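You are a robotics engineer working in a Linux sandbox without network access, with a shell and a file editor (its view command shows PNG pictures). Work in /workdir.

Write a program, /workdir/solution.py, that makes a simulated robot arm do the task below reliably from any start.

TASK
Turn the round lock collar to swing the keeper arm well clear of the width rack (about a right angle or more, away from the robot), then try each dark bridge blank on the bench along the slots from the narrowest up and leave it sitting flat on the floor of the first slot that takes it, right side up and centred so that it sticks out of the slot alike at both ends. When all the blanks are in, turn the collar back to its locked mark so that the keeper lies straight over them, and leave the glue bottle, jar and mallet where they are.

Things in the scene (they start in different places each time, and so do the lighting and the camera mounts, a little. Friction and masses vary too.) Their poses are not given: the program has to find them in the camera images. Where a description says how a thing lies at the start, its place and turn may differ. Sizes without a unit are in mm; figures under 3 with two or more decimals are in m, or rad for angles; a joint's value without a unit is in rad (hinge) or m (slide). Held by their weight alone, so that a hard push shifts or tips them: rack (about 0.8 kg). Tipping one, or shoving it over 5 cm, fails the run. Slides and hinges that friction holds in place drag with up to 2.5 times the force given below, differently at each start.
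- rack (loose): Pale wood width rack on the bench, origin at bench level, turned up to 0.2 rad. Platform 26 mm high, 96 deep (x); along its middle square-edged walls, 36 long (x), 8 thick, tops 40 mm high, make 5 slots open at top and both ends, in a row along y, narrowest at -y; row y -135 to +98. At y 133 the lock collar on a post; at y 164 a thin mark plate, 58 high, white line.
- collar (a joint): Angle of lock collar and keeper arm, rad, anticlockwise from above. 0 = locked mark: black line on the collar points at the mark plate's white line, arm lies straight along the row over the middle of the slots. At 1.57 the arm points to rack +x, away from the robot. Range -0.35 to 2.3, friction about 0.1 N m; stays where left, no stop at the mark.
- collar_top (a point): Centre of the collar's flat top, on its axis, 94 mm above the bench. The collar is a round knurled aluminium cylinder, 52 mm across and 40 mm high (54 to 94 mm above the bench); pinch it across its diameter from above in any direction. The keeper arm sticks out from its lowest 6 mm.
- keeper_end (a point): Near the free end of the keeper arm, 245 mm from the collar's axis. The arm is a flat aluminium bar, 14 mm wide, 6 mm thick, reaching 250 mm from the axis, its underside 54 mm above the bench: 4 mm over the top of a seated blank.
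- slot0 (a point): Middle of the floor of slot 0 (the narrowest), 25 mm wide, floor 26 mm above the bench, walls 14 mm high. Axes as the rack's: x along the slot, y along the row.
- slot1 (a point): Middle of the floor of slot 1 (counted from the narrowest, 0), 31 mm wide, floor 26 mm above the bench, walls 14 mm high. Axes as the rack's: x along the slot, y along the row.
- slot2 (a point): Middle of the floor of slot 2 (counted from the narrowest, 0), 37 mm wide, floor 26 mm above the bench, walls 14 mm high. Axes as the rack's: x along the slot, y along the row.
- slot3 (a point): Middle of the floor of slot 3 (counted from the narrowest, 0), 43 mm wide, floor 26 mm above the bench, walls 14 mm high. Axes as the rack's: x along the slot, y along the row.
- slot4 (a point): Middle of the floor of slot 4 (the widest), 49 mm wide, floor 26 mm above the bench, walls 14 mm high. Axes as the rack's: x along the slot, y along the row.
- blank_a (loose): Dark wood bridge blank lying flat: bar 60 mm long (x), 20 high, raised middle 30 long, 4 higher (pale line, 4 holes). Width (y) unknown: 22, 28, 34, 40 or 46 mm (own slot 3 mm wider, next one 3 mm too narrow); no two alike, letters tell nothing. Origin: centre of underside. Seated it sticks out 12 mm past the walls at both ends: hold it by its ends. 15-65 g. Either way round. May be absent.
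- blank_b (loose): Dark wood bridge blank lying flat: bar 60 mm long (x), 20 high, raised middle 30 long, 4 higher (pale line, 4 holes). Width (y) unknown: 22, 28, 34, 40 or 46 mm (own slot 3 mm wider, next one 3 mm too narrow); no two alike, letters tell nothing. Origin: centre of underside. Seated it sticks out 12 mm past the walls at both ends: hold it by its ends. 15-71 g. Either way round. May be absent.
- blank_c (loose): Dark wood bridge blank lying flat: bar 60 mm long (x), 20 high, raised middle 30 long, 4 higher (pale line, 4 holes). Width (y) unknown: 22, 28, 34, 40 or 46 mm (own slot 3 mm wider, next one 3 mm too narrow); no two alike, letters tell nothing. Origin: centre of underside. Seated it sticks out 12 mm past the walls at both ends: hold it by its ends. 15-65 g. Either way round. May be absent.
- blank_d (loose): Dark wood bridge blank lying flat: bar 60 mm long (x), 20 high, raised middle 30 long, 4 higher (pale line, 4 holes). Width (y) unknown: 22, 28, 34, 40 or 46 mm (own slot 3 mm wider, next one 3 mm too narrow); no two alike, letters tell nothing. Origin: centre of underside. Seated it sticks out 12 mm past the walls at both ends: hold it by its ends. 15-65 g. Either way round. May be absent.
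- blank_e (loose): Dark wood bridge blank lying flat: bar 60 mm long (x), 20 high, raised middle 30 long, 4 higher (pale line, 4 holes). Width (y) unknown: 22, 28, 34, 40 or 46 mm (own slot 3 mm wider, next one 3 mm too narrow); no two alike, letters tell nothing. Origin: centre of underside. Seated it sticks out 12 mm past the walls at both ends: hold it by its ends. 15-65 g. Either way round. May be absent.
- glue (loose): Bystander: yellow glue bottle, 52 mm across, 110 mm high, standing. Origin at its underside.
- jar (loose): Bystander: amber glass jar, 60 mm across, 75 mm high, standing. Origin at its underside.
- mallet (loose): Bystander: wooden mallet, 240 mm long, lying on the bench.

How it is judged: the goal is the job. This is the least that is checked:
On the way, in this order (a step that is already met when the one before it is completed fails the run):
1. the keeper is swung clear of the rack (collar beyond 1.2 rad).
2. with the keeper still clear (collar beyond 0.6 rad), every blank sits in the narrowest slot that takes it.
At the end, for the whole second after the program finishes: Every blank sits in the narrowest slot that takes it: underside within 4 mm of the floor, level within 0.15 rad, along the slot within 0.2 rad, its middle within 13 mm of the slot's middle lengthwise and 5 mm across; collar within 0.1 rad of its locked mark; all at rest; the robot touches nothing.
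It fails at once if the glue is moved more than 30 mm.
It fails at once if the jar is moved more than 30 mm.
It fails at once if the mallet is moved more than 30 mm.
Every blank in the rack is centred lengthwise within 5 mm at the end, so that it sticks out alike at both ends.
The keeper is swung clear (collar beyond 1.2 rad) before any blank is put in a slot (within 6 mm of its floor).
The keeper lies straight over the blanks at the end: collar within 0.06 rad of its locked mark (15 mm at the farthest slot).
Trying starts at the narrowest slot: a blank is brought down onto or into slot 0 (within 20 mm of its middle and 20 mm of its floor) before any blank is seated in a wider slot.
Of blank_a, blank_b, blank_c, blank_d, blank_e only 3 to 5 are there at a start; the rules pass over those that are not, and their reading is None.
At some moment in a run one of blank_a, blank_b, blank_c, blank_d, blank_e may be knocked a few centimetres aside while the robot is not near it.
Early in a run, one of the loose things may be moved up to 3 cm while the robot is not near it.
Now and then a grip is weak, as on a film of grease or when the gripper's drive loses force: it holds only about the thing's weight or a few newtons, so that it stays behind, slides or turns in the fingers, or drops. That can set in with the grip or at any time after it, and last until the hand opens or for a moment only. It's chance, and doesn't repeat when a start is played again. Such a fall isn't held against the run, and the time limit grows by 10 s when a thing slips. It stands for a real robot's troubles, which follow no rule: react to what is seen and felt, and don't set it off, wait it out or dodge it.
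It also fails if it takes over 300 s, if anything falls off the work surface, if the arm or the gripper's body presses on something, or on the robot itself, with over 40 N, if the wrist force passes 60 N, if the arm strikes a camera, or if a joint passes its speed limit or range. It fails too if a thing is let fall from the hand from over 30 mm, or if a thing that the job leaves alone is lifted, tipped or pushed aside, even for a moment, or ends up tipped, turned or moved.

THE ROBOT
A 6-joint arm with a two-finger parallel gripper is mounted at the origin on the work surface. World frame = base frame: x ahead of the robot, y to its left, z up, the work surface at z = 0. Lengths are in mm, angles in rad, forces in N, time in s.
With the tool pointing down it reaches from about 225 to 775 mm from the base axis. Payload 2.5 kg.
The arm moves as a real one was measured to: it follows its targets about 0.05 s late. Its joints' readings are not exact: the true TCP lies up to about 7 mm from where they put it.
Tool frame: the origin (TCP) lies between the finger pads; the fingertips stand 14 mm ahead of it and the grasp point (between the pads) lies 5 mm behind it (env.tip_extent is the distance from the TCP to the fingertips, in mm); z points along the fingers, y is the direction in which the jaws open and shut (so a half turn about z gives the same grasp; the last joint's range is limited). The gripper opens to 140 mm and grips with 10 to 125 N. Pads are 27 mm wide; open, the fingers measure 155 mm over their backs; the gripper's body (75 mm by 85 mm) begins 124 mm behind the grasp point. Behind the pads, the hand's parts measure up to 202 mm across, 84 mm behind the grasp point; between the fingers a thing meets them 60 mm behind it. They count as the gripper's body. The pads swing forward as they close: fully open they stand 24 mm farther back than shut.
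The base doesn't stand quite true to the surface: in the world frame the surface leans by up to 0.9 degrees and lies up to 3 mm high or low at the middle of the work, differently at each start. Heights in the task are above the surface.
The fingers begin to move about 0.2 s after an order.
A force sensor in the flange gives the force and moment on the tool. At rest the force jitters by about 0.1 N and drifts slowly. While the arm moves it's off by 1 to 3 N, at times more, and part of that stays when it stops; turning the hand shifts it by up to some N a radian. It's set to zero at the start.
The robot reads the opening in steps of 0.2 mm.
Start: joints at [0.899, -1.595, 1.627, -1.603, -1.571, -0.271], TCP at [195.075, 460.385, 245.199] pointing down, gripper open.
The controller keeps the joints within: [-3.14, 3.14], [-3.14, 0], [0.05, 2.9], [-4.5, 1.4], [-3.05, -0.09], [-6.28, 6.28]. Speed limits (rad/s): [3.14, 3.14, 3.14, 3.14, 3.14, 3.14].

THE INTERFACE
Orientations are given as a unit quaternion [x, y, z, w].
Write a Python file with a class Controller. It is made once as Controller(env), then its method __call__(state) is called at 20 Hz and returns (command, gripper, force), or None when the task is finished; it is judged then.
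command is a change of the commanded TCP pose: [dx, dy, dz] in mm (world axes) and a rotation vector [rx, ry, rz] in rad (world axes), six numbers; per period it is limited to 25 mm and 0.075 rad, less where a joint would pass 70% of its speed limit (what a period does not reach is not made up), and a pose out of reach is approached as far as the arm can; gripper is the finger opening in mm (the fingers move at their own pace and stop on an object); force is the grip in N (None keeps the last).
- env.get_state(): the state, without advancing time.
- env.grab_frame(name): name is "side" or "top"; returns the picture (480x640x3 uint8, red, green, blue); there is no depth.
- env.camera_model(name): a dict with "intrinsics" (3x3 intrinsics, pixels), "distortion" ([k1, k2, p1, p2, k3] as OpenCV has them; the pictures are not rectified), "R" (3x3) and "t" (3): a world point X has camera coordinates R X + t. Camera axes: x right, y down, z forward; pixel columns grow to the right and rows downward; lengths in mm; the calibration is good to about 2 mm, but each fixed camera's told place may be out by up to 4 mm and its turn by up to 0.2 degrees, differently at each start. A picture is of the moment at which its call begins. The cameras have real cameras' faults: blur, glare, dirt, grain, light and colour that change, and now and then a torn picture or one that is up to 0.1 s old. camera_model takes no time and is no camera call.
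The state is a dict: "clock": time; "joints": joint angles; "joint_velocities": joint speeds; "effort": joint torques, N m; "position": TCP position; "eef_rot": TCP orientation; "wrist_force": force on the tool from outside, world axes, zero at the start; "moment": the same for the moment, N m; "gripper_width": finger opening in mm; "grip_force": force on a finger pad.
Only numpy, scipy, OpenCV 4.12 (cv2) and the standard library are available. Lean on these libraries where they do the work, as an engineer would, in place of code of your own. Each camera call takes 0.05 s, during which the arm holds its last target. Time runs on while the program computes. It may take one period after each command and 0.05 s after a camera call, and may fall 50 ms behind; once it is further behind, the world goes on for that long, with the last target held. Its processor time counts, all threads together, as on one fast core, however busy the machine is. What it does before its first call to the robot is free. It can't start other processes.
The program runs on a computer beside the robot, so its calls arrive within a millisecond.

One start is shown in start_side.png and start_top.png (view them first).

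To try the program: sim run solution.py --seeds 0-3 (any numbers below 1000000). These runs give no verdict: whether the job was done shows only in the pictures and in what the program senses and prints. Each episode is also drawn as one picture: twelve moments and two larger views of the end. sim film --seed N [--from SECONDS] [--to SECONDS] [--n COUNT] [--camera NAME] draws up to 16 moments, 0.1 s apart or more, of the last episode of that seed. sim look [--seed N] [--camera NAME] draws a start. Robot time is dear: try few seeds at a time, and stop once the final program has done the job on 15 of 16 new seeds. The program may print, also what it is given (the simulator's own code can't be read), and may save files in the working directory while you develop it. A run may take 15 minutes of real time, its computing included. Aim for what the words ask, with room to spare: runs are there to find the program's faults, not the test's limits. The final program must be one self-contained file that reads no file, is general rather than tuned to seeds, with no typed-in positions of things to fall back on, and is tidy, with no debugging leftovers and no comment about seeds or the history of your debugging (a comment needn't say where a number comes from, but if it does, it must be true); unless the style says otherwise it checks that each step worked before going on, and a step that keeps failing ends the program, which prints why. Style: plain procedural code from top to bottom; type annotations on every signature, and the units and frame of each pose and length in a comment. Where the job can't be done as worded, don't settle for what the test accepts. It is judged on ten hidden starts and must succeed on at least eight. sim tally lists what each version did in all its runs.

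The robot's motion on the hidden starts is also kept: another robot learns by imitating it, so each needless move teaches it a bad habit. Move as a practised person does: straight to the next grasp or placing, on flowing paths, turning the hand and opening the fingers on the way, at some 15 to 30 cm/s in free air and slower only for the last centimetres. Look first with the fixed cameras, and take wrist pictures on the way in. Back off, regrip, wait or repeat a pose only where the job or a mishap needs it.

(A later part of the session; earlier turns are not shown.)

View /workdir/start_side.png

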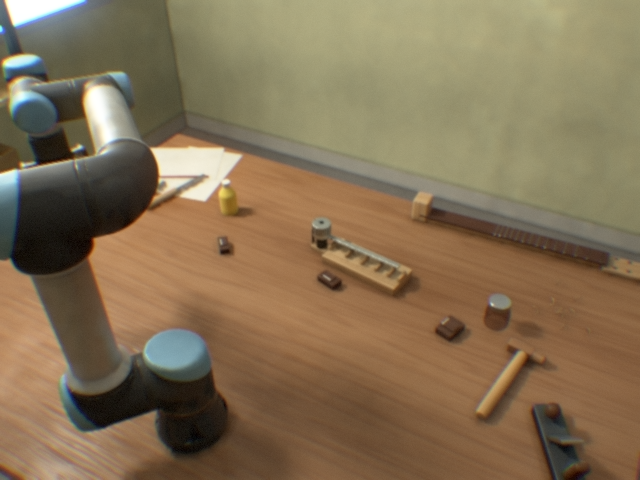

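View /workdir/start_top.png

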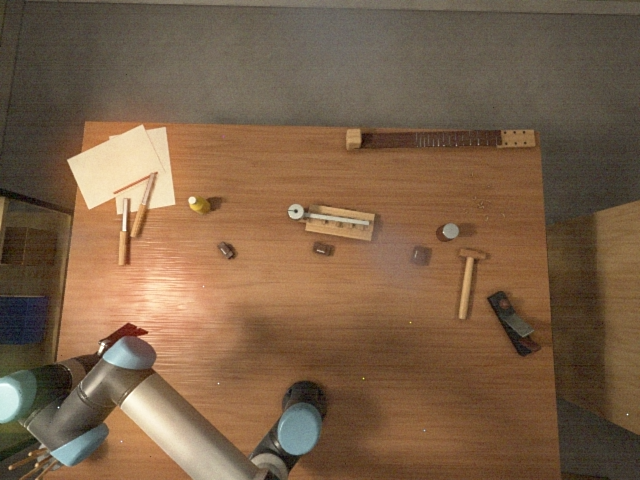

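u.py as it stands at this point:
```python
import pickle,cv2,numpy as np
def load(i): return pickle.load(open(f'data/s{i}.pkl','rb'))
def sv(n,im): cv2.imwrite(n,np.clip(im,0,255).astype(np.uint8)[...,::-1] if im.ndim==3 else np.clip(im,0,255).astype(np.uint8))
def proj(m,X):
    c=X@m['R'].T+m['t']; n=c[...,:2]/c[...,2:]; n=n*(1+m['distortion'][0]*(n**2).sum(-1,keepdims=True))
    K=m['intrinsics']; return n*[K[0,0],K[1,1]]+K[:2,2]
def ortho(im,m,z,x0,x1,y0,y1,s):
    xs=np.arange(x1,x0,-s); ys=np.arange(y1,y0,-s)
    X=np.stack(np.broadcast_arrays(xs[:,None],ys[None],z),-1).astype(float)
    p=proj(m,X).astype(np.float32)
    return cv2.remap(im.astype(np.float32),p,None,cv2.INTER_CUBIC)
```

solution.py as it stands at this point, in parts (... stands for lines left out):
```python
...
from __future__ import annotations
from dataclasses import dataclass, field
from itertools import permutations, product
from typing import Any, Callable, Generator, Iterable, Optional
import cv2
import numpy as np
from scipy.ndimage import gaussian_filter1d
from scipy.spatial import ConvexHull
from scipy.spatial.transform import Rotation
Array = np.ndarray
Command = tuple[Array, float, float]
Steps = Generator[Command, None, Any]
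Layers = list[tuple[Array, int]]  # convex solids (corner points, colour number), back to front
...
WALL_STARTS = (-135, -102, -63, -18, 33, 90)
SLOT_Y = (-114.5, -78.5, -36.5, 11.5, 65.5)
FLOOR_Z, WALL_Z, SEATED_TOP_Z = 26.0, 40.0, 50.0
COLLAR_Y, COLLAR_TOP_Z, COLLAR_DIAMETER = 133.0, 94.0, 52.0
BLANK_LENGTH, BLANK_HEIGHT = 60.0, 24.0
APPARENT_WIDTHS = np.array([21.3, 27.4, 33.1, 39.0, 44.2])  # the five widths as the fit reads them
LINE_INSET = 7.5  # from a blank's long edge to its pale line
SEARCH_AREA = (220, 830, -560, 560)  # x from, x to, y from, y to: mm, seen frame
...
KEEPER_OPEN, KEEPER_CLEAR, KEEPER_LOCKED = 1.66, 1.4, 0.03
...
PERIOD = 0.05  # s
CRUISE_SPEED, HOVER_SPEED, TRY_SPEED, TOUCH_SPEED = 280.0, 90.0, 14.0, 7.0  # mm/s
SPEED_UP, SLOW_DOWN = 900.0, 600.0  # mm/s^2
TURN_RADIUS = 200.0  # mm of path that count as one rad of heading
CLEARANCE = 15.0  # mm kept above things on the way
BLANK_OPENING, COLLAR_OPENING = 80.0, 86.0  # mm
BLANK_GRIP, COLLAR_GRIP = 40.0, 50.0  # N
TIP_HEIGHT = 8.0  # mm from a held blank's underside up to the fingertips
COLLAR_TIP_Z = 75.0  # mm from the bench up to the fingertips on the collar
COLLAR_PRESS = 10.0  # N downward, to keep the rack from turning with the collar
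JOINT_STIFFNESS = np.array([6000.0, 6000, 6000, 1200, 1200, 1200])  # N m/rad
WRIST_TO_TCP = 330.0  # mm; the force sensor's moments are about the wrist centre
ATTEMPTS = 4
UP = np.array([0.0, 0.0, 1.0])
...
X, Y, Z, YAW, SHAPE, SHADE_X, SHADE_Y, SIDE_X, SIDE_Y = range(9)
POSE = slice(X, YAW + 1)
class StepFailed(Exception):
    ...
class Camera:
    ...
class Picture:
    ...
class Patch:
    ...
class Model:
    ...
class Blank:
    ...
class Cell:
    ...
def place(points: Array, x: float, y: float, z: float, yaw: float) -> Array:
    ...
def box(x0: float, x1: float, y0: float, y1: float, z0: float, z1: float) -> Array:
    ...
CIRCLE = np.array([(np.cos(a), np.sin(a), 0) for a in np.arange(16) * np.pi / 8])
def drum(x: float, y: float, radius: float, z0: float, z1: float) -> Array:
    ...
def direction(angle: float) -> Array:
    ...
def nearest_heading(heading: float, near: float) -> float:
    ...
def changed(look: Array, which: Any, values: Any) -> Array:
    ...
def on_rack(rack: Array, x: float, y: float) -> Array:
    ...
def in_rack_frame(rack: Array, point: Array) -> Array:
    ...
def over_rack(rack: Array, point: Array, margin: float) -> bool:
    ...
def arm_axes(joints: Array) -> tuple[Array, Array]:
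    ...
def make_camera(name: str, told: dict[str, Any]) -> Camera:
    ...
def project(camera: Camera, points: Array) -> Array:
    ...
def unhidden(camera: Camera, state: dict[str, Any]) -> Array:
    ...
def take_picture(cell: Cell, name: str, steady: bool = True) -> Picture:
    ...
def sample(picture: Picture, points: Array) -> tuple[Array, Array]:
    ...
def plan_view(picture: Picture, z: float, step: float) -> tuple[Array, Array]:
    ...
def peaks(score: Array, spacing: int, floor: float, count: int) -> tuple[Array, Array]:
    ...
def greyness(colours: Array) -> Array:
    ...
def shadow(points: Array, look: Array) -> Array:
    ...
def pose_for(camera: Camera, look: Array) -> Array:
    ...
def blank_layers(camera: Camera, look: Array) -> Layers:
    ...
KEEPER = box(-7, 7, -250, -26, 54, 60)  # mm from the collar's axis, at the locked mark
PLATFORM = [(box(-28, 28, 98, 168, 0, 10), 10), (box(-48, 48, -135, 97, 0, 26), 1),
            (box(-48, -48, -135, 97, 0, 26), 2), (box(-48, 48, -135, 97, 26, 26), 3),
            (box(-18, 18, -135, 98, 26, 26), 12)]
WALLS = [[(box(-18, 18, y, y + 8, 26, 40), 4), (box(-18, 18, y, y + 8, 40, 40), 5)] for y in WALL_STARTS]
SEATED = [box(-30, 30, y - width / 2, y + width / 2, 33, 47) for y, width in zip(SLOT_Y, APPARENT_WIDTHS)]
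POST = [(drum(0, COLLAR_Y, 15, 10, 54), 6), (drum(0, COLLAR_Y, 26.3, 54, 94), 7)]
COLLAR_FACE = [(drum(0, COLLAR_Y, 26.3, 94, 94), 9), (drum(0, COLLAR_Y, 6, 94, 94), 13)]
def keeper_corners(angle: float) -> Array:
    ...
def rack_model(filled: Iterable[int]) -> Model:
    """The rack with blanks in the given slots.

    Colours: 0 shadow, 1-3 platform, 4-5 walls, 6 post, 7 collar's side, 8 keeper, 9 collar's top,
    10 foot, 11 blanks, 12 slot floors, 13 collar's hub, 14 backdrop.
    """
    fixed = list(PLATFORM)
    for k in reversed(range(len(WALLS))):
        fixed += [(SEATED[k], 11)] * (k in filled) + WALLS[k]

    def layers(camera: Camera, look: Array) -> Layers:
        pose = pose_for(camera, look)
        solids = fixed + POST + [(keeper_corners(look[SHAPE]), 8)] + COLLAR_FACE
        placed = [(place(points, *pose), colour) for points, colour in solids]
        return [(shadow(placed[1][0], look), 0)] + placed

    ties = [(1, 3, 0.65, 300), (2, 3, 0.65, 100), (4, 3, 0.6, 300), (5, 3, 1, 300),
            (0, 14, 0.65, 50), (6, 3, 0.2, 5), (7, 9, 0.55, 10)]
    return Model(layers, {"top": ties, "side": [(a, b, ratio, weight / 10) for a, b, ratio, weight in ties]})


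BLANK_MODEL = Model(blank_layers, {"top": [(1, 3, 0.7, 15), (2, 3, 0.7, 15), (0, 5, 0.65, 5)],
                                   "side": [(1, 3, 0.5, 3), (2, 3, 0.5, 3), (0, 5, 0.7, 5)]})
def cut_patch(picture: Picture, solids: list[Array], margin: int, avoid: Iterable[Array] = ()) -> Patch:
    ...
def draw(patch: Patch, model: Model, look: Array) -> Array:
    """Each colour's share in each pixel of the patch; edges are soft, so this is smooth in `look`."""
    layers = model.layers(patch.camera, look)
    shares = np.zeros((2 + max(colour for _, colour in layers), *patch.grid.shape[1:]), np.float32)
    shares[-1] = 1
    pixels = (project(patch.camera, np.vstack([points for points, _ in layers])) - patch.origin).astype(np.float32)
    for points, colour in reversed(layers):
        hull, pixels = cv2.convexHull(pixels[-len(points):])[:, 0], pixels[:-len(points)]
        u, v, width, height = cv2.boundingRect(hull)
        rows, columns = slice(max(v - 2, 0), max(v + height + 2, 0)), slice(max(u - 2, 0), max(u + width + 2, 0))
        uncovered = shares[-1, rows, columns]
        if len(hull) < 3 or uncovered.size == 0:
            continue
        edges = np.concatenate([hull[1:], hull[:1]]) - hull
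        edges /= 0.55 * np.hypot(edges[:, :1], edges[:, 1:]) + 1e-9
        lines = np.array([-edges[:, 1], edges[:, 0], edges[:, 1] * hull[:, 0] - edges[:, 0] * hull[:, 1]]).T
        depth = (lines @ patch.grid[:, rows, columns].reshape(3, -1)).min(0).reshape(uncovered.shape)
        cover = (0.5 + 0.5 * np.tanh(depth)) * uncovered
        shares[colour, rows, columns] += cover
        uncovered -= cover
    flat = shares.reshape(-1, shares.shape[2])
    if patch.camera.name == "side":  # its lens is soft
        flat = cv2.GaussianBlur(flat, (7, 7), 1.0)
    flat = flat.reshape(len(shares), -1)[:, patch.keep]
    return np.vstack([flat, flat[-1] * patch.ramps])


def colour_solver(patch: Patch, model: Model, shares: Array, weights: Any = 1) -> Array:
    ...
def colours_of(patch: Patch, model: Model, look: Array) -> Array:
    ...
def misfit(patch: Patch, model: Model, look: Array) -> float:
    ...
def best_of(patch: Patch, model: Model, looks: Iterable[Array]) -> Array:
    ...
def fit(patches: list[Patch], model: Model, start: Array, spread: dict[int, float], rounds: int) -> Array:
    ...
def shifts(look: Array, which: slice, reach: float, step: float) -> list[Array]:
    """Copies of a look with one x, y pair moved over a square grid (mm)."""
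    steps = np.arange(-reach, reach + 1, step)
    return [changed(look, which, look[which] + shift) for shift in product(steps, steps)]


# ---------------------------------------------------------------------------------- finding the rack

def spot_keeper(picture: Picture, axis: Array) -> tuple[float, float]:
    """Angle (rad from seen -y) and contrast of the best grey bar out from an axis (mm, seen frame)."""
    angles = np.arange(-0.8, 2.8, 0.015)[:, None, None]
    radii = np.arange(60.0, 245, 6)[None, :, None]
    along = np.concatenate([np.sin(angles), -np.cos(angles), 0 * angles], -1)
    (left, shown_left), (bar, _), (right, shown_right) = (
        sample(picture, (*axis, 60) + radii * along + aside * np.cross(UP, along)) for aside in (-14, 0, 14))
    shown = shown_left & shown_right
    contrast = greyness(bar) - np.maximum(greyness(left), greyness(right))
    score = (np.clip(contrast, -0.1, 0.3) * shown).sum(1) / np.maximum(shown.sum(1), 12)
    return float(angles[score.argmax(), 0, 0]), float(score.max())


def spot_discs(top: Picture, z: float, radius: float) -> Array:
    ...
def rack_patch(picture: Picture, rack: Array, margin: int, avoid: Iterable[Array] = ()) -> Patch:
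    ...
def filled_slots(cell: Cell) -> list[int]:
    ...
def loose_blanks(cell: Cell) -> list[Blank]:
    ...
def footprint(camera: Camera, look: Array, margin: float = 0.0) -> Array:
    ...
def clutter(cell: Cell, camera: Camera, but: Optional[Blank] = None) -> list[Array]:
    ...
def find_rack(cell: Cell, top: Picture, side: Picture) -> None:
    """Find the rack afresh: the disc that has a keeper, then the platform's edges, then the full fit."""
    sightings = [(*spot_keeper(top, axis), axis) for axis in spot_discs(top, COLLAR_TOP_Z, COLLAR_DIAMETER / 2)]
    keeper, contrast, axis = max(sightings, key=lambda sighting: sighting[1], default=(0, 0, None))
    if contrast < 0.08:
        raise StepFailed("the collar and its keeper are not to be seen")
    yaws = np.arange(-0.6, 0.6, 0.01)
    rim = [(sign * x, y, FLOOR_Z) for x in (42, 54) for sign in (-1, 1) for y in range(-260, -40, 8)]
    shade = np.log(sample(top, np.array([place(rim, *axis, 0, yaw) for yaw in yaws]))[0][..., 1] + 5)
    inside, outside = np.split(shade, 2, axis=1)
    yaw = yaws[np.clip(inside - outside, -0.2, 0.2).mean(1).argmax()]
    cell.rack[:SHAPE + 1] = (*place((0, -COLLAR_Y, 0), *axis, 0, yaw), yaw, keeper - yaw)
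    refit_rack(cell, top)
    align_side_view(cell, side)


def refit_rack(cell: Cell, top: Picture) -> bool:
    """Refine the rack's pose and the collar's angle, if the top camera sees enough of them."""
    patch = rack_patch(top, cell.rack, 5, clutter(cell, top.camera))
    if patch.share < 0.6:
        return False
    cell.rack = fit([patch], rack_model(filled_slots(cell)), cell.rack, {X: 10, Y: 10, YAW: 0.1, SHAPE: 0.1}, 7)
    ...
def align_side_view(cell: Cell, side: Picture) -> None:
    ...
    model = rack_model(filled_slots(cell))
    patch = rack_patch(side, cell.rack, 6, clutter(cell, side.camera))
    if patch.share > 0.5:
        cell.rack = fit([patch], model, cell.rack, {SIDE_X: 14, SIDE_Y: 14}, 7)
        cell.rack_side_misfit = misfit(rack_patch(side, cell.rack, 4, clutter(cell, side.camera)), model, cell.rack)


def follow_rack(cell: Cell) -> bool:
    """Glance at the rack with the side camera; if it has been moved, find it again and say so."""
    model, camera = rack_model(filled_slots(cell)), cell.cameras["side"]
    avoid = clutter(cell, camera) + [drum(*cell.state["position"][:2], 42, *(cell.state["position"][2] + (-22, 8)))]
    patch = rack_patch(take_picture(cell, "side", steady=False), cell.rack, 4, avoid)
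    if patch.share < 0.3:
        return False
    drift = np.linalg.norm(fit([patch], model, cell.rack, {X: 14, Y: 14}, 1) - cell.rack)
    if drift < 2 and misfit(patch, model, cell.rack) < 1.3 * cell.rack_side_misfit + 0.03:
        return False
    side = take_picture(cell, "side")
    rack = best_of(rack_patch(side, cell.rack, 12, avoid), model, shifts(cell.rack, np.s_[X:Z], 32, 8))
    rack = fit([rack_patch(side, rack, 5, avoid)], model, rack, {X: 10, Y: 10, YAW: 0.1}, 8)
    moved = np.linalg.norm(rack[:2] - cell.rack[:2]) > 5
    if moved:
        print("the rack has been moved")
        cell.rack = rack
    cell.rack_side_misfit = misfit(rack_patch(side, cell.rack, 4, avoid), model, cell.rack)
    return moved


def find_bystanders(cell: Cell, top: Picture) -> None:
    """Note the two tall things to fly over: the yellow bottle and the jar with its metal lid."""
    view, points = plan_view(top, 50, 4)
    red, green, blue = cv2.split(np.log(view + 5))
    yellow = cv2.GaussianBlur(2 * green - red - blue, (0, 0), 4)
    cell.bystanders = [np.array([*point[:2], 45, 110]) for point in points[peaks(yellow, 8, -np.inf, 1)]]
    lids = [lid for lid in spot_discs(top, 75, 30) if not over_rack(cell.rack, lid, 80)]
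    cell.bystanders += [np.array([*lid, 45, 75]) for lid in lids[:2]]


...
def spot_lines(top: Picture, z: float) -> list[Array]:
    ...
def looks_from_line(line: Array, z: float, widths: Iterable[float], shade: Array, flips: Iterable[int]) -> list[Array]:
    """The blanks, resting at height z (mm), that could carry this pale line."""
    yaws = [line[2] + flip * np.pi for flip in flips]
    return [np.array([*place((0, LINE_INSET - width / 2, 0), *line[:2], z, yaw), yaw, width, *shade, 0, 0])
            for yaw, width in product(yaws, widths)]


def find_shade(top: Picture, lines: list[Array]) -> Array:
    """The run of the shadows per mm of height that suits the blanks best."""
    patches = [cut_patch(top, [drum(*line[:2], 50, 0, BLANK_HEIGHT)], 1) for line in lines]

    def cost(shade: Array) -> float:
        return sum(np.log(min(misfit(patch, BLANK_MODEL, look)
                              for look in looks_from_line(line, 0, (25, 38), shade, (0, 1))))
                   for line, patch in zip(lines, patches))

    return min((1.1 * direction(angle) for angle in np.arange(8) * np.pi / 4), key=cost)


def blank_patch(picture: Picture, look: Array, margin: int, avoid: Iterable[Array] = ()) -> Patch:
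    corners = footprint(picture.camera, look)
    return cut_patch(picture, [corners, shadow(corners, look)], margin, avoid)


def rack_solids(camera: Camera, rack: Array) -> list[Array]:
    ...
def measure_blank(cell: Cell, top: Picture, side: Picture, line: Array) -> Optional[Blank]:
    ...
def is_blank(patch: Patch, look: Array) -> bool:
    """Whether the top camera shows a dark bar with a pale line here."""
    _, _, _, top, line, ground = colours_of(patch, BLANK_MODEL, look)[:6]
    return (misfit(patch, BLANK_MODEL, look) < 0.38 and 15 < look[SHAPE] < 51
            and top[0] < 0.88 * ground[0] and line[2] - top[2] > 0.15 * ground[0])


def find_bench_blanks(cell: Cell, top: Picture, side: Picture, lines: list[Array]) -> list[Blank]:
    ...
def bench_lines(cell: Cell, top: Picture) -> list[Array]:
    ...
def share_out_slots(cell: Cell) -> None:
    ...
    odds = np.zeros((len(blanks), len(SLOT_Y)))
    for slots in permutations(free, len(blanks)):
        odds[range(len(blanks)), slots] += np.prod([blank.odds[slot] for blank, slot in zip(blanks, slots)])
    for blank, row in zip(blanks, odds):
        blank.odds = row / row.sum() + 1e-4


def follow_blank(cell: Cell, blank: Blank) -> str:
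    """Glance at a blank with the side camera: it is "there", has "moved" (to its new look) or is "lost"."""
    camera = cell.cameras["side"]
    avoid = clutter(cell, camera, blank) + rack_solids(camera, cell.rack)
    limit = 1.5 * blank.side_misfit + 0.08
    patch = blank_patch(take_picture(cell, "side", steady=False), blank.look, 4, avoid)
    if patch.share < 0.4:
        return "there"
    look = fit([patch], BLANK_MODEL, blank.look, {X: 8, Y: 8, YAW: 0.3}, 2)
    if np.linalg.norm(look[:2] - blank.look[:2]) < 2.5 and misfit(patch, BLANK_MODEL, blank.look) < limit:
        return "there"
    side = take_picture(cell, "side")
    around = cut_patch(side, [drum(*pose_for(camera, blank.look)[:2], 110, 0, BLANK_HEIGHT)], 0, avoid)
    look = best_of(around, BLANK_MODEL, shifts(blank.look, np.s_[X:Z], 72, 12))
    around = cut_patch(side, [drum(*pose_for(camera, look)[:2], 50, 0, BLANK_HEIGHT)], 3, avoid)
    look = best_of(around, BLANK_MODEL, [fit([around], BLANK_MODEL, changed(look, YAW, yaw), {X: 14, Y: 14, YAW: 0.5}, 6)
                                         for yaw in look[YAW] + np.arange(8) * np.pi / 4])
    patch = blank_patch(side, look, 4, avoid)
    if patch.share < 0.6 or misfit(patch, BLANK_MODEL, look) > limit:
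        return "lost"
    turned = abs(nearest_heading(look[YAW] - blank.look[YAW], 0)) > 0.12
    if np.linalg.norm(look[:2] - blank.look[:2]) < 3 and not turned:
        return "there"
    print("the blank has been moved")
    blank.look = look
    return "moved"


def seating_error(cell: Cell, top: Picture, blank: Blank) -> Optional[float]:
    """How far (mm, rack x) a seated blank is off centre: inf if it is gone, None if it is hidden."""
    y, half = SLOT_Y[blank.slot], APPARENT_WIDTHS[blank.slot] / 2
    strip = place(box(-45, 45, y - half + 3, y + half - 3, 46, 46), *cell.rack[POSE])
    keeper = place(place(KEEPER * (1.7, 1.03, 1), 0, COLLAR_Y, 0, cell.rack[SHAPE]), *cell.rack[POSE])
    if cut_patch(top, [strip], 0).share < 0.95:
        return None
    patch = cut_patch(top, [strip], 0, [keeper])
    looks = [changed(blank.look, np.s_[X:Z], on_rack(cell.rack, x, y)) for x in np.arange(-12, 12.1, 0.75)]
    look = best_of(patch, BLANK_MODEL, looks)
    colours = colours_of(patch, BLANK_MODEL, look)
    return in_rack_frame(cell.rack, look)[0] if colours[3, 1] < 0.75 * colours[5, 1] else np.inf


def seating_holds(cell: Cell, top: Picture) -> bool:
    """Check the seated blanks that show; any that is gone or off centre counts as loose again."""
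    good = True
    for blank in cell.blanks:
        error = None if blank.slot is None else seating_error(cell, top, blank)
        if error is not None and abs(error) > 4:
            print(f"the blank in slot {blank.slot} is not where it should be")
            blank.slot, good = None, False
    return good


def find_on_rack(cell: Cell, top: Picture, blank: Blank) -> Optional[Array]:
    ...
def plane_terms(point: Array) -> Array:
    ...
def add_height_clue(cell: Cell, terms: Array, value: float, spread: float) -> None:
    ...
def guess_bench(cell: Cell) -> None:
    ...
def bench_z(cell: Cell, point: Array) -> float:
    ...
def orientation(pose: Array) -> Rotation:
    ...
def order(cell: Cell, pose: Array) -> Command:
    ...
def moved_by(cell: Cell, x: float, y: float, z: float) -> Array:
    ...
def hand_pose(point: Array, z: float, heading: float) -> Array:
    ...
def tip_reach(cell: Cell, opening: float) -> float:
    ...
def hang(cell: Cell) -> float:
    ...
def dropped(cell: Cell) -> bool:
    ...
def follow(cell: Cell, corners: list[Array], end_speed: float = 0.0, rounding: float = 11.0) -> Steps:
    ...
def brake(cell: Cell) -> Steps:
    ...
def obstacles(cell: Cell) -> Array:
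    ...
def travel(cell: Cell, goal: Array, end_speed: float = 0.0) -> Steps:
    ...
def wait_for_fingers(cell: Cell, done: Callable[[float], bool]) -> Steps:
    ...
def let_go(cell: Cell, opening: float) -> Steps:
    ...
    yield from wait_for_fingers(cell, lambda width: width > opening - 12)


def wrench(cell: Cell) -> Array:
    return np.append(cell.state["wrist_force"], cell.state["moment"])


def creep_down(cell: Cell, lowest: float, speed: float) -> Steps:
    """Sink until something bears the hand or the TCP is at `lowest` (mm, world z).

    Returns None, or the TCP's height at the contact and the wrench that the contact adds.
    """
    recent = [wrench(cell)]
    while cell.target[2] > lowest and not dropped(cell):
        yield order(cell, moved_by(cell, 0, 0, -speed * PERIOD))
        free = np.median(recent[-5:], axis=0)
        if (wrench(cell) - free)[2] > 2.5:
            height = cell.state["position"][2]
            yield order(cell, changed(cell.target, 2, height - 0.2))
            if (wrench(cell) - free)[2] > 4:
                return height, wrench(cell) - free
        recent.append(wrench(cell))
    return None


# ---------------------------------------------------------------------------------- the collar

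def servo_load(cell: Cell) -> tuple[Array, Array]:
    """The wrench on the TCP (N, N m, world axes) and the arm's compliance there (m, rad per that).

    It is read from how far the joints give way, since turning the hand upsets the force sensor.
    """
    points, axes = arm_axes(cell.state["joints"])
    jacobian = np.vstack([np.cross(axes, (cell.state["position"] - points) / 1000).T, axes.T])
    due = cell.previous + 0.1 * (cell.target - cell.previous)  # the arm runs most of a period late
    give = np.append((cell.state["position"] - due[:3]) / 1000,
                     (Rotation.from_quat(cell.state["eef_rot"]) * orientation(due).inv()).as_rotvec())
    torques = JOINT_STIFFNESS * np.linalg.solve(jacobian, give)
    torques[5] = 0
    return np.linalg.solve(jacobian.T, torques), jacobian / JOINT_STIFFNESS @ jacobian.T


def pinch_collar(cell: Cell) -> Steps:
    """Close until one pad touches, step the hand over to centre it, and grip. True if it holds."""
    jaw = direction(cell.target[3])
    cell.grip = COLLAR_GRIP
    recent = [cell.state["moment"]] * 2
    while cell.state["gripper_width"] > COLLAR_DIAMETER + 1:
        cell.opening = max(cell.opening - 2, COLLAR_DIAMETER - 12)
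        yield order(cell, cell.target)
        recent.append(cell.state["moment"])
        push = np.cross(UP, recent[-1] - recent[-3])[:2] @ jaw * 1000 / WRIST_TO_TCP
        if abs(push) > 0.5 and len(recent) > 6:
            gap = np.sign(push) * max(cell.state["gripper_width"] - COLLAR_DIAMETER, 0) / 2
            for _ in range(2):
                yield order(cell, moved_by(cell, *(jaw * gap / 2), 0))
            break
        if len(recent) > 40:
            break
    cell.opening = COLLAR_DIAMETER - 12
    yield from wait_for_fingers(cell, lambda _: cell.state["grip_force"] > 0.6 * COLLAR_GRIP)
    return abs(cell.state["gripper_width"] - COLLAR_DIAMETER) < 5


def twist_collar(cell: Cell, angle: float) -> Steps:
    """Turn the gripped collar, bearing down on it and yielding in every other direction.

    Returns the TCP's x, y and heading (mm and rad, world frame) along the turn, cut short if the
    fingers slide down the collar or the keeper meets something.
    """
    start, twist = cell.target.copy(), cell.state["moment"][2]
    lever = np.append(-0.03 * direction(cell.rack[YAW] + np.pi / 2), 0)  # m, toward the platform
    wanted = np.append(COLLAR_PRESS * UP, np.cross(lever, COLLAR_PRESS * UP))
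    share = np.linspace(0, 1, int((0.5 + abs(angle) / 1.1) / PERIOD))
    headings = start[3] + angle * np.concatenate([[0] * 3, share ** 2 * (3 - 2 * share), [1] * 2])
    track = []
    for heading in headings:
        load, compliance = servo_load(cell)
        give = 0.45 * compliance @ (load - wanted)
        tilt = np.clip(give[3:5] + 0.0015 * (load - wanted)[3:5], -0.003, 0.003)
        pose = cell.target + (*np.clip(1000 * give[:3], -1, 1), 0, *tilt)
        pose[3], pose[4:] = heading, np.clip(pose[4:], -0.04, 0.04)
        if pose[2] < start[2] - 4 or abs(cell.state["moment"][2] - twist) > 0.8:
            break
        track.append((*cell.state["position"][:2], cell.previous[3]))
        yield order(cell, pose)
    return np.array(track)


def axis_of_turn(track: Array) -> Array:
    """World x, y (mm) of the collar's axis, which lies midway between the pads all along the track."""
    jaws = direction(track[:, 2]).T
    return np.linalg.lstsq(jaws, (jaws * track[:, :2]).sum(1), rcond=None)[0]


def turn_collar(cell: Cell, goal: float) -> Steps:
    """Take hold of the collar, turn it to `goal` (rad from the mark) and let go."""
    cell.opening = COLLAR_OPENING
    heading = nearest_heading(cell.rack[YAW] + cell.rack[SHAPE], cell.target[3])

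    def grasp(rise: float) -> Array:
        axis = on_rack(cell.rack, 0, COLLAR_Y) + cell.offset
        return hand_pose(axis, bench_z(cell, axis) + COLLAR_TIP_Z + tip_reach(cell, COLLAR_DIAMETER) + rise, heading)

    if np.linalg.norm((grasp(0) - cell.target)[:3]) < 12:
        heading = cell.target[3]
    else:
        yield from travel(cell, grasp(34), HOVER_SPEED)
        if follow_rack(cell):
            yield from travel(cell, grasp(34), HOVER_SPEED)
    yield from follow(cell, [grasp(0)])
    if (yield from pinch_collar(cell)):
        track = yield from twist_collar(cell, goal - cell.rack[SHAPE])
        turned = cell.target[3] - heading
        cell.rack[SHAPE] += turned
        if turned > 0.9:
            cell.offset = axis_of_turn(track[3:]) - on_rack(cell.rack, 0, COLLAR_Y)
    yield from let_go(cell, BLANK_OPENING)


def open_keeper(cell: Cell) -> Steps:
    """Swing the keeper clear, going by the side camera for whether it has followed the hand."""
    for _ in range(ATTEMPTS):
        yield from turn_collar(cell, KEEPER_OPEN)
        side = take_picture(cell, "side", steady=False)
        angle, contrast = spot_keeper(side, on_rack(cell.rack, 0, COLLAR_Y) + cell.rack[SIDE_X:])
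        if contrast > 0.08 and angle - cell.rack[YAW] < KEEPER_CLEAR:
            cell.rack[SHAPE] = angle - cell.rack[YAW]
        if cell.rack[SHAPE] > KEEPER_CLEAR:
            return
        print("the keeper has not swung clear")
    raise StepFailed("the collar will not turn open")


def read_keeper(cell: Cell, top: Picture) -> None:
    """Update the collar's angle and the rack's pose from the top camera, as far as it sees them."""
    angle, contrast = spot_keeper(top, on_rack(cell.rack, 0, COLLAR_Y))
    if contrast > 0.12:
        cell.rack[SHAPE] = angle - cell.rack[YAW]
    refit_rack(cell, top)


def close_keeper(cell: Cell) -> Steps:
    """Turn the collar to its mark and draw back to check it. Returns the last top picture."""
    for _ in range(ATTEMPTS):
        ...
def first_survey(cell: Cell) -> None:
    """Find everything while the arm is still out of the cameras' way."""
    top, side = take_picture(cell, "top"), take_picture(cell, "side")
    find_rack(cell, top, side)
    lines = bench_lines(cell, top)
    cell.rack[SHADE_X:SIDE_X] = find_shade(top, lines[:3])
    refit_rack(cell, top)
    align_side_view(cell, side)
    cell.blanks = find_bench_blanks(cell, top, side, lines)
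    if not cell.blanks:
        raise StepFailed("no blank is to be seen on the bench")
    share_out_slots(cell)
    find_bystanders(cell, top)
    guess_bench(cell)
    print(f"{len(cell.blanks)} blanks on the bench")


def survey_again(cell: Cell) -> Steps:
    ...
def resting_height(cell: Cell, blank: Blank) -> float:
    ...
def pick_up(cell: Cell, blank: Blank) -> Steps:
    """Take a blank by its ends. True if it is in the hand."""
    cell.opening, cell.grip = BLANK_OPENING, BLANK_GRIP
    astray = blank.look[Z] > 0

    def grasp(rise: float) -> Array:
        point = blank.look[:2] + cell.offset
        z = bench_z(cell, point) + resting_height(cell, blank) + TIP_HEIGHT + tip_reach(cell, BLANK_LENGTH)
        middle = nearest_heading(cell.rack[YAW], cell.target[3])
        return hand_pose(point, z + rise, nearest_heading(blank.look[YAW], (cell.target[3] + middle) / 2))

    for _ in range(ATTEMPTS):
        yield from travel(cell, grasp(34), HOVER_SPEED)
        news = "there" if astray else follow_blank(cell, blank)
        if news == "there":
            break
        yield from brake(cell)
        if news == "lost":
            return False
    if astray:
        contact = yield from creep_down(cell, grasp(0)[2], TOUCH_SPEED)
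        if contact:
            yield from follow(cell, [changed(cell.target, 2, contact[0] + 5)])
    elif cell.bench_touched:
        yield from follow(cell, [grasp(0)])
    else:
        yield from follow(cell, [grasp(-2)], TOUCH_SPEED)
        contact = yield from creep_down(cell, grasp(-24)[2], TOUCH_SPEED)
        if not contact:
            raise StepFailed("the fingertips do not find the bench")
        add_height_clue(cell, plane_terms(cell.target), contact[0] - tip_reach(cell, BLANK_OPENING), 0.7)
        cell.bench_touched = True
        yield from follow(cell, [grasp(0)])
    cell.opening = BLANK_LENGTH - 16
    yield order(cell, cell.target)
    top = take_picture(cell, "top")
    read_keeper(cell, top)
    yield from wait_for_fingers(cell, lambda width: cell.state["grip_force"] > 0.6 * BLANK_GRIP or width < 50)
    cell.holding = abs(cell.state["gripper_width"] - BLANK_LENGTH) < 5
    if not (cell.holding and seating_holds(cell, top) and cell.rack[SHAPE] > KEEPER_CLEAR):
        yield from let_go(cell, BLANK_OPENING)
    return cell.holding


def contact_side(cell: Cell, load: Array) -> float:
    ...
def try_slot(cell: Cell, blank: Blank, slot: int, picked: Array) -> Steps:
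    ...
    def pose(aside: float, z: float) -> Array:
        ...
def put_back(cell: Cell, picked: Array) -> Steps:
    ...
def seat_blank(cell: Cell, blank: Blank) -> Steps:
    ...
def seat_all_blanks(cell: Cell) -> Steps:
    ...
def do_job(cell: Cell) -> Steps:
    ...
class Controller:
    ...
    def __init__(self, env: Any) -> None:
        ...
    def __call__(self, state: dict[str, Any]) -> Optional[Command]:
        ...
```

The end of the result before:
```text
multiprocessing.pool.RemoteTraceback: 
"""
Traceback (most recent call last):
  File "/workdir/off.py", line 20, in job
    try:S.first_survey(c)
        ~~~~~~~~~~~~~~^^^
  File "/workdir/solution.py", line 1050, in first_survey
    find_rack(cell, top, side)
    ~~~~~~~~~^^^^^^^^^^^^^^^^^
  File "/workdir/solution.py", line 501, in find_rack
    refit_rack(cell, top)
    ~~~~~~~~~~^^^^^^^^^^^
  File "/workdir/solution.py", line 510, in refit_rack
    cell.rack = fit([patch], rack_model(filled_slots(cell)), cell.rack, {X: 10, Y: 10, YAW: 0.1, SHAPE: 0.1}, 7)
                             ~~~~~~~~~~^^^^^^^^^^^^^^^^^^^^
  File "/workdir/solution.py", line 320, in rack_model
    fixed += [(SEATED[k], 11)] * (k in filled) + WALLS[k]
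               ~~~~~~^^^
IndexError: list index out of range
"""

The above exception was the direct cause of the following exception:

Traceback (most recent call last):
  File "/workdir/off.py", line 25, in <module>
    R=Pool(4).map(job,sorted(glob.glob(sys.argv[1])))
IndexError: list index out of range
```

```bash
cd /workdir; python3 - <<'E'
s=open('solution.py').read()
s=s.replace("fixed += [(SEATED[k], 11)] * (k in filled) + WALLS[k]","fixed += ([(SEATED[k], 11)] if k in filled else []) + WALLS[k]")
open('solution.py','w').write(s)
E
wc solution.py; export OMP_NUM_THREADS=1 OPENBLAS_NUM_THREADS=1; python3 off.py 'data/s*.pkl'
cat > dbg_tail.py <<'E'

# ---- development logging
import pickle as _pk, time as _tm
np.set_printoptions(precision=2,suppress=True,linewidth=200)
_G={'log':[],'ev':[],'pics':[],'out':[]}
_print=print
def print(*a):
    t='%.1f '%_G['cell'].state['clock']+' '.join(str(x) for x in a); _G['out'].append(t); _print(t)
def _ev(*a): _G['ev'].append((_G['cell'].state['clock'],*a))
def _wrap(name,after):
    f=globals()[name]
    import inspect
    if inspect.isgeneratorfunction(f):
        def g(*a,**k):
            _ev('in',name); r=yield from f(*a,**k); after(r,*a); return r
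    else:
        def g(*a,**k):
            r=f(*a,**k); after(r,*a); return r
    globals()[name]=g
_wrap('servo_load',lambda r,c:_ev('load',r[0],c.target.copy(),c.state['moment'][2]))
_wrap('pinch_collar',lambda r,c:_ev('pinch',r,c.target.copy(),on_rack(c.rack,0,133)))
_wrap('turn_collar',lambda r,c,g:_ev('turned',c.target.copy(),c.offset.copy(),c.rack.copy()))
_wrap('refit_rack',lambda r,c,t:_ev('refit',r,c.rack.copy()))
_wrap('follow_rack',lambda r,c:_ev('frack',r,c.rack_side_misfit))
_wrap('follow_blank',lambda r,c,b:_ev('fblank',r,b.look.copy()))
_wrap('creep_down',lambda r,c,*a:_ev('creep',r,c.target.copy(),in_rack_frame(c.rack,c.target[:2]-c.offset),c.bench.copy(),None if r is None else contact_side(c,r[1])))
_wrap('seating_error',lambda r,c,t,b:_ev('seat',b.slot,r))
_wrap('pick_up',lambda r,c,b:_ev('pick',r,b.look.copy(),b.odds.copy(),c.target.copy()))
_wrap('try_slot',lambda r,c,b,s,p:_ev('try',r,s,b.look.copy(),p.copy(),c.target.copy(),in_rack_frame(c.rack,c.target[:2]-c.offset),c.rack.copy(),c.offset.copy()))
_wrap('spot_keeper',lambda r,p,a:_ev('keeper',p.camera.name,r))
_wrap('travel',lambda *a:None)
class _Env:
    def __init__(s,e): s.e=e; s.tip_extent=e.tip_extent; s.camera_model=e.camera_model
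    def grab_frame(s,n):
        f=s.e.grab_frame(n); _G['pics'].append((n,f,_G['cell'].state)); return f
_Base=Controller
class Controller(_Base):
    def __init__(s,env):
        super().__init__(_Env(env)); _G['cell']=s.cell; s.env=env
    def __call__(s,st):
        r=super().__call__(st)
        _G['log'].append((st,s.cell.target.copy(),s.cell.opening))
        if r is None or abs(st['wrist_force']).max()>45:
            m={n:s.env.camera_model(n) for n in('top','side')}
            key='%.3f_%.1f'%(abs(m['top']['t'][0]),m['side']['t'][1]); _print('KEY',key)
            _pk.dump({k:v for k,v in _G.items() if k!='cell'}|{'m':m},open('runs/k_%s.pkl'%key,'wb'))
        return r
E
mkdir -p runs
cat > go.sh <<'E'
cat solution.py dbg_tail.py > dbg.py; sim run dbg.py --seeds $1 > last.log 2>&1
python3 - <<'P'
import re,os
t=open('last.log').read()
for m in re.finditer(r'seed (\d+): (.*?)(?=\nseed \d+|\Z)',t,re.S):
    k=re.search(r'KEY (\S+)',m.group(2))
    if k and os.path.exists('runs/k_%s.pkl'%k.group(1)): os.replace('runs/k_%s.pkl'%k.group(1),'runs/r%s.pkl'%m.group(1))
    b=re.sub(r'peaks \(.*?\): ','',m.group(2)); b=re.sub(r'KEY \S+|printed:','',b)
    print('seed',m.group(1),' | '.join(x.strip() for x in b.split('\n') if x.strip()).replace('too narrow','N').replace('slot ','s'))
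P
grep -c drawn last.log >/dev/null; grep drawn last.log | head -1
E
```

```text
 1273  8027 62699 solution.py
s0 2.0s rack [682.2 -97.9] -0.199 -0.054 side [-9.5 -3.1] 0.21 | w [21.1 27.3 33.3 36.2 42.8] p 1.00 sm 0.15 | lean [-1.1  6.9] by [ 712  400  667 -404]
s1 2.2s rack [634.8  64. ] 0.175 0.189 side [ -3.  -13.1] 0.09 | w [19.5 27.3 32.4 36.2 42.7] p 1.00 sm 0.07 | lean [-1.8 -0.2] by [ 708  404  631 -362]
s10 1.4s rack [ 681.1 -105.6] -0.148 0.009 side [-3.5  5.2] 0.20 | w [32.4 40.  43.4] p 1.00 sm 0.17 | lean [-2.   5.5] by [ 712  412  622 -398]
s11 2.2s rack [ 560.4 -118.1] -0.189 -0.106 side [3.2 0.8] 0.14 | w [21.8 25.4 29.7 37.5] p 0.99 sm 0.08 | lean [ 0.1 -2.7] by [ 432 -484  667 -401]
s2 2.3s rack [654.8  83.4] -0.167 0.031 side [1.7 6.7] 0.18 | w [20.6 27.3 33.  40.1 43.4] p 1.00 sm 0.16 | lean [0.2 7.1] by [ 712  352  601 -386]
s3 2.4s rack [563.1  81.3] 0.037 0.112 side [-6.8 -4.7] 0.21 | w [22.5 28.3 33.2 38.1 44.4] p 1.00 sm 0.12 | lean [ 2.2 -1.1] by [ 632  356  655 -392]
s4 1.7s rack [649.3  -4.3] -0.173 0.151 side [-1.8  1.3] 0.32 | w [21.3 27.4 34.7 37.9 41.7] p 1.00 sm 0.13 | lean [-1.8 -3.1] by [ 600  384  649 -368]
s5 2.1s rack [695.8  -7.1] -0.095 -0.047 side [2.  1.4] 0.16 | w [21.7 27.  32.6 39.1 43.9] p 1.00 sm 0.20 | lean [0.7 9.2] by [ 624  416  652 -356]
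s6 2.0s rack [584.8 -32. ] -0.056 0.184 side [6.3 2.4] 0.30 | w [20.  24.6 31.4] p 1.00 sm 0.14 | lean [-0.   4.7] by [ 620  428  676 -380]
s7 1.8s rack [674.1   0.2] -0.111 0.037 side [1.3 5.3] 0.27 | w [20.3 27.4 33.4 39.8] p 1.00 sm 0.08 | lean [0.2 7.4] by [ 672  316  667 -386]
s8 2.3s rack [592.2 -66. ] 0.111 -0.146 side [-6.6 -6.8] 0.20 | w [31.7 34.3 38.4 40. ] p 0.94 sm 0.33 | lean [ 0.1 -7.4] by [ 664  352  604 -383]
s9 1.8s rack [689.3  48.4] 0.109 0.084 side [11.8  6.6] 0.32 | w [28.  32.2 40.1] p 0.99 sm 0.19 | lean [ 0.5 12.5] by [ 636  376  685 -416]
accepted worst [0.19 0.2  0.21 0.22 0.26] [0.77 0.78 0.78 0.79 0.86] [0.58 0.58 0.59 0.61 0.64]
[[ 0.    0.13  0.88  0.24 42.76]
 [ 0.    0.39  0.74  0.26 46.18]]
```

```bash
cd /workdir; cat > o2.py <<'E'
import sys,off,numpy as np,cv2,solution as S
from u import sv
ob=[]
for f in sys.argv[1:]:
    c=off.mk(f);S.first_survey(c)
    c.env.n={'top':0,'side':0};P=[S.take_picture(c,n) for n in('top','side')]
    for b in c.blanks:
        print(np.round(b.look,2).tolist(),round(b.side_misfit,2));r=[]
        for p in P:
            pa=S.blank_patch(p,b.look,4,S.rack_solids(p.camera,c.rack));sh=S.draw(pa,S.BLANK_MODEL,b.look);m=p.image.copy()
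            h,w=pa.grid.shape[1:];u,v=pa.origin;x=m[v:v+h,u:u+w].reshape(-1,3).copy();x[pa.keep]=sh.T@S.colours_of(pa,S.BLANK_MODEL,b.look);m[v:v+h,u:u+w]=x.reshape(h,w,3)
            r+=[cv2.resize(cv2.getRectSubPix(i,(41,41),(float(u+w//2),float(v+h//2))),None,fx=4,fy=4,interpolation=cv2.INTER_CUBIC) for i in(p.image,m)]
        ob.append(np.hstack(r))
ob+=[ob[0]*0]
sv('pics/zb.png',np.vstack([np.hstack(ob[i:i+2]) for i in range(0,len(ob)-1,2)])*1.2)
E
export OMP_NUM_THREADS=1 OPENBLAS_NUM_THREADS=1; python3 o2.py data/s8.pkl data/s11.pkl
```

View /workdir/pics/zb.png

```text
4 blanks on the bench
[413.77, -271.23, 0.0, 0.29, 31.67, -0.14, 0.98, -3.65, -3.65] 0.28
[423.57, -30.71, 0.0, -0.06, 34.33, 0.29, 0.91, -4.97, -4.41] 0.19
[456.6, -178.88, 0.0, 0.23, 38.42, -0.03, 1.43, -3.76, 2.89] 0.33
[489.61, 95.1, 0.0, 5.17, 39.97, 0.07, 0.79, -7.45, -3.93] 0.15
4 blanks on the bench
[415.6, -355.64, 0.0, 1.47, 37.53, -0.37, -1.3, 4.42, 1.51] 0.08
[423.45, -23.75, 0.0, 5.81, 21.78, -0.35, -1.19, 3.58, 1.5] 0.05
[425.38, -181.21, 0.0, 2.71, 29.66, -0.36, -1.26, 3.98, 1.32] 0.05
[406.11, 194.81, 0.0, 0.06, 25.38, -0.37, -1.04, 2.53, 0.62] 0.05
```

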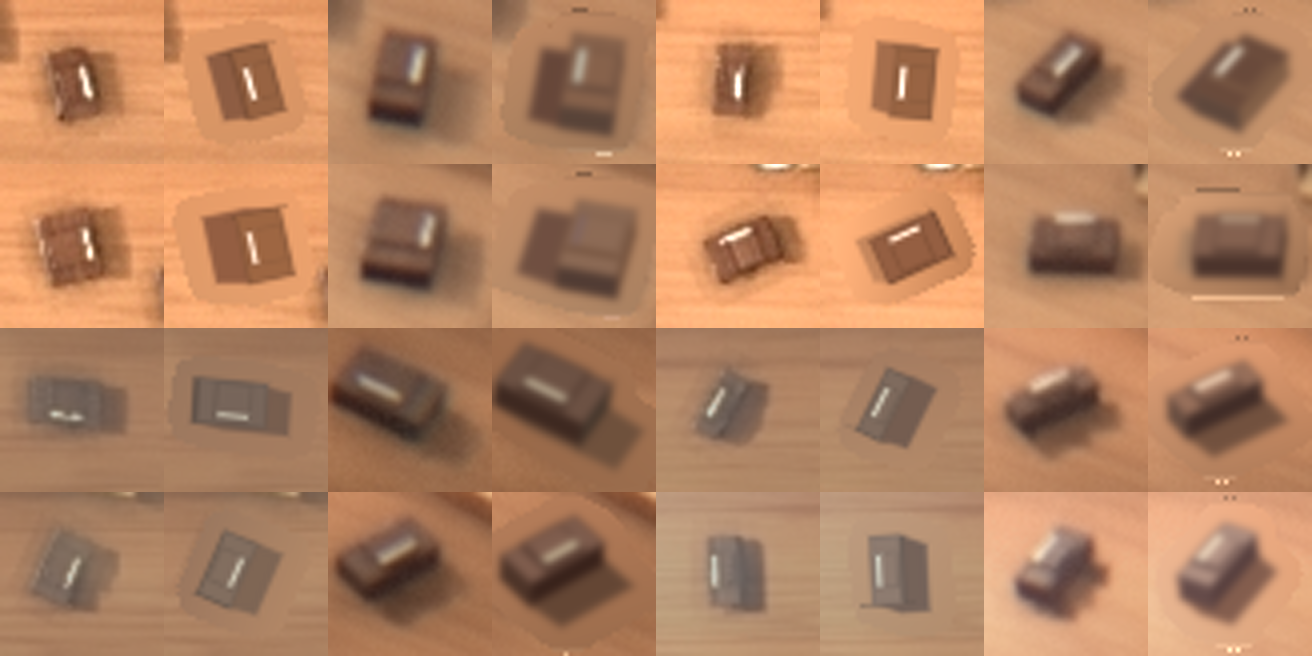

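```bash
cd /workdir; cat > ed.py <<'E'
def edit(pairs,f='solution.py'):
    s=open(f).read()
    for a,b in pairs:
        if isinstance(a,tuple):
            i=s.index(a[0]);j=s.index(a[1],i);s=s[:i]+b+s[j:]
        else:
            assert s.count(a)==1,(s.count(a),a);s=s.replace(a,b)
    open(f,'w').write(s)
E
python3 - <<'E'
from ed import edit
edit([
(("    flat = shares.reshape(-1, shares.shape[2])","    return np.vstack([flat"),'''    if patch.camera.name == "side":  # its lens is soft
        shares = np.array([cv2.GaussianBlur(share, (7, 7), 1.0) for share in shares])
    flat = shares.reshape(len(shares), -1)[:, patch.keep]
'''),
(("def find_shade","def blank_patch"),'''def find_shade(cell: Cell, top: Picture, side: Picture, lines: list[Array]) -> Array:
    """The run of the shadows per mm of height that suits the blanks best in both pictures."""
    shades = [1.1 * direction(angle) for angle in np.arange(8) * np.pi / 4]
    costs = np.zeros(len(shades))
    for line, picture in product(lines, (top, side)):
        patch = cut_patch(picture, [drum(*line[:2], 50, 0, BLANK_HEIGHT)], 1, rack_solids(picture.camera, cell.rack))
        if patch.share > 0.5:
            costs += [np.log(min(misfit(patch, BLANK_MODEL, changed(look, np.s_[SIDE_X:], cell.rack[SIDE_X:]))
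                                 for look in looks_from_line(line, 0, (25, 38), shade, (0, 1)))) for shade in shades]
    return shades[costs.argmin()]


'''),
("find_shade(top, lines[:3])","find_shade(cell, top, side, lines[:3])"),
("""    refit_rack(cell, top)
    align_side_view(cell, side)


def refit""","""    refit_rack(cell, top)
    cell.rack = best_of(rack_patch(side, cell.rack, 6), rack_model(filled_slots(cell)),
                        shifts(changed(cell.rack, np.s_[SIDE_X:], 0), np.s_[SIDE_X:], 12, 8))
    align_side_view(cell, side)


def refit"""),
("""            and top[0] < 0.88 * ground[0] and line[2] - top[2] > 0.15 * ground[0])""","""            and top[0] < 0.93 * ground[0] and line[2] - top[2] > max(ground[0] - top[0], 0.1 * ground[0]))"""),
("""    yellow = cv2.GaussianBlur(2 * green - red - blue, (0, 0), 4)
""","""    yellow = cv2.GaussianBlur(2 * green - red - blue, (0, 0), 4) - cv2.GaussianBlur(2 * green - red - blue, (0, 0), 12)
"""),
])
E
export OMP_NUM_THREADS=1 OPENBLAS_NUM_THREADS=1; python3 off.py 'data/s*.pkl'; bash go.sh 0-3
```

```text
s0 2.0s rack [682.2 -97.9] -0.199 -0.054 side [-9.5 -3. ] 0.20 | w [20.9 26.  33.4 36.1 42.1] p 1.00 sm 0.05 | lean [-1.5  6.9] by [ 712  400  667 -404]
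s1 3.1s rack [634.8  64. ] 0.175 0.189 side [ -3.  -13.1] 0.09 | w [19.2 27.4 32.4 35.6 42.3] p 1.00 sm 0.06 | lean [-1.9 -0.1] by [ 708  404  631 -362]
s10 1.8s rack [ 681.1 -105.6] -0.148 0.009 side [-3.5  5.2] 0.20 | w [32.6 40.  43.5] p 1.00 sm 0.07 | lean [-1.9  5.4] by [ 712  412  622 -398]
s11 2.3s rack [ 560.4 -118.1] -0.189 -0.106 side [3.2 0.8] 0.14 | w [22.2 25.3 29.6 37.2 42.9] p 1.00 sm 0.06 | lean [ 0.1 -2.8] by [ 452 -488  667 -401]
s2 2.5s rack [654.8  83.4] -0.167 0.031 side [1.7 6.7] 0.18 | w [21.3 27.4 33.  40.4 43.2] p 1.00 sm 0.10 | lean [0.3 6.9] by [ 712  352  601 -386]
s3 2.0s rack [563.1  81.3] 0.037 0.112 side [-6.8 -4.7] 0.21 | w [22.6 28.5 32.5 37.9 44.2] p 1.00 sm 0.08 | lean [ 2.2 -1.4] by [ 632  356  655 -392]
s4 1.5s rack [649.3  -4.3] -0.173 0.151 side [-1.8  1.3] 0.32 | w [20.9 27.3 34.7 37.7 41.7] p 1.00 sm 0.08 | lean [-1.8 -3.1] by [ 600  384  649 -368]
s5 2.0s rack [695.8  -7.1] -0.095 -0.047 side [2.  1.4] 0.15 | w [20.6 27.  32.6 39.1 44.3] p 1.00 sm 0.20 | lean [1.1 9.4] by [ 624  416  652 -356]
s6 2.2s rack [584.8 -32. ] -0.056 0.184 side [6.5 2.3] 0.29 | w [19.9 26.9 31.4] p 1.00 sm 0.06 | lean [0.1 4.6] by [ 620  428  676 -380]
s7 1.5s rack [674.1   0.2] -0.111 0.037 side [1.3 5.3] 0.27 | w [19.  27.5 33.6 40.7] p 0.94 sm 0.04 | lean [0.2 7.7] by [ 672  316  667 -386]
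s8 1.3s rack [592.1 -66.1] 0.111 -0.145 side [-6.6 -6.2] 0.17 | w [25.6 31.8 38.5 43.1] p 0.99 sm 0.05 | lean [-0.8 -3.5] by [ 664  352  604 -383]
s9 1.3s rack [688.7  48.4] 0.106 0.089 side [-17.9   0.9] 0.15 | w [27.9 30.2 40.5] p 0.97 sm 0.04 | lean [-2.2 -7.1] by [ 632  376  685 -416]
accepted worst [0.17 0.17 0.18 0.22 0.25] [0.78 0.78 0.78 0.86 0.88] [0.24 0.58 0.58 0.59 0.61]
[]
seed 0 ran (50.1 s, 1.55 s of it while the program computed) | {'wrist_N': 16.27, 'joint_speed': 0.45} | 0.0 5 blanks on the bench | 15.6 s0: seated | 21.5 s1: seated | 28.0 s2: seated | 34.5 s3: seated | 40.9 s4: seated | 48.6 done: slots [0, 1, 2, 3, 4] filled, collar at 0.002 rad
seed 1 stopped at 23.96 s: the force at the wrist passed 60 N (23.96 s, 1.01 s of it while the program computed) | {'wrist_N': 70.39, 'joint_speed': 0.45} | 0.0 5 blanks on the bench | 14.8 s0: seated | 21.7 s1: seated
seed 2 ran (50.52 s, 0.92 s of it while the program computed) | {'wrist_N': 15.69, 'joint_speed': 0.45} | 0.0 5 blanks on the bench | 14.8 s0: seated | 22.1 s1: seated | 27.6 s2: seated | 35.3 s3: seated | 41.4 s4: seated | 49.0 done: slots [0, 1, 2, 3, 4] filled, collar at -0.007 rad
seed 3 ran (49.59 s, 0.99 s of it while the program computed) | {'wrist_N': 15.53, 'joint_speed': 0.46} | 0.0 5 blanks on the bench | 13.8 s0: seated | 20.1 s1: seated | 26.7 s2: seated | 33.6 s3: seated | 40.5 s4: seated | 48.1 done: slots [0, 1, 2, 3, 4] filled, collar at 0.001 rad
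seed 0 drawn, picture: /workdir/pics/film_21_0.png
```

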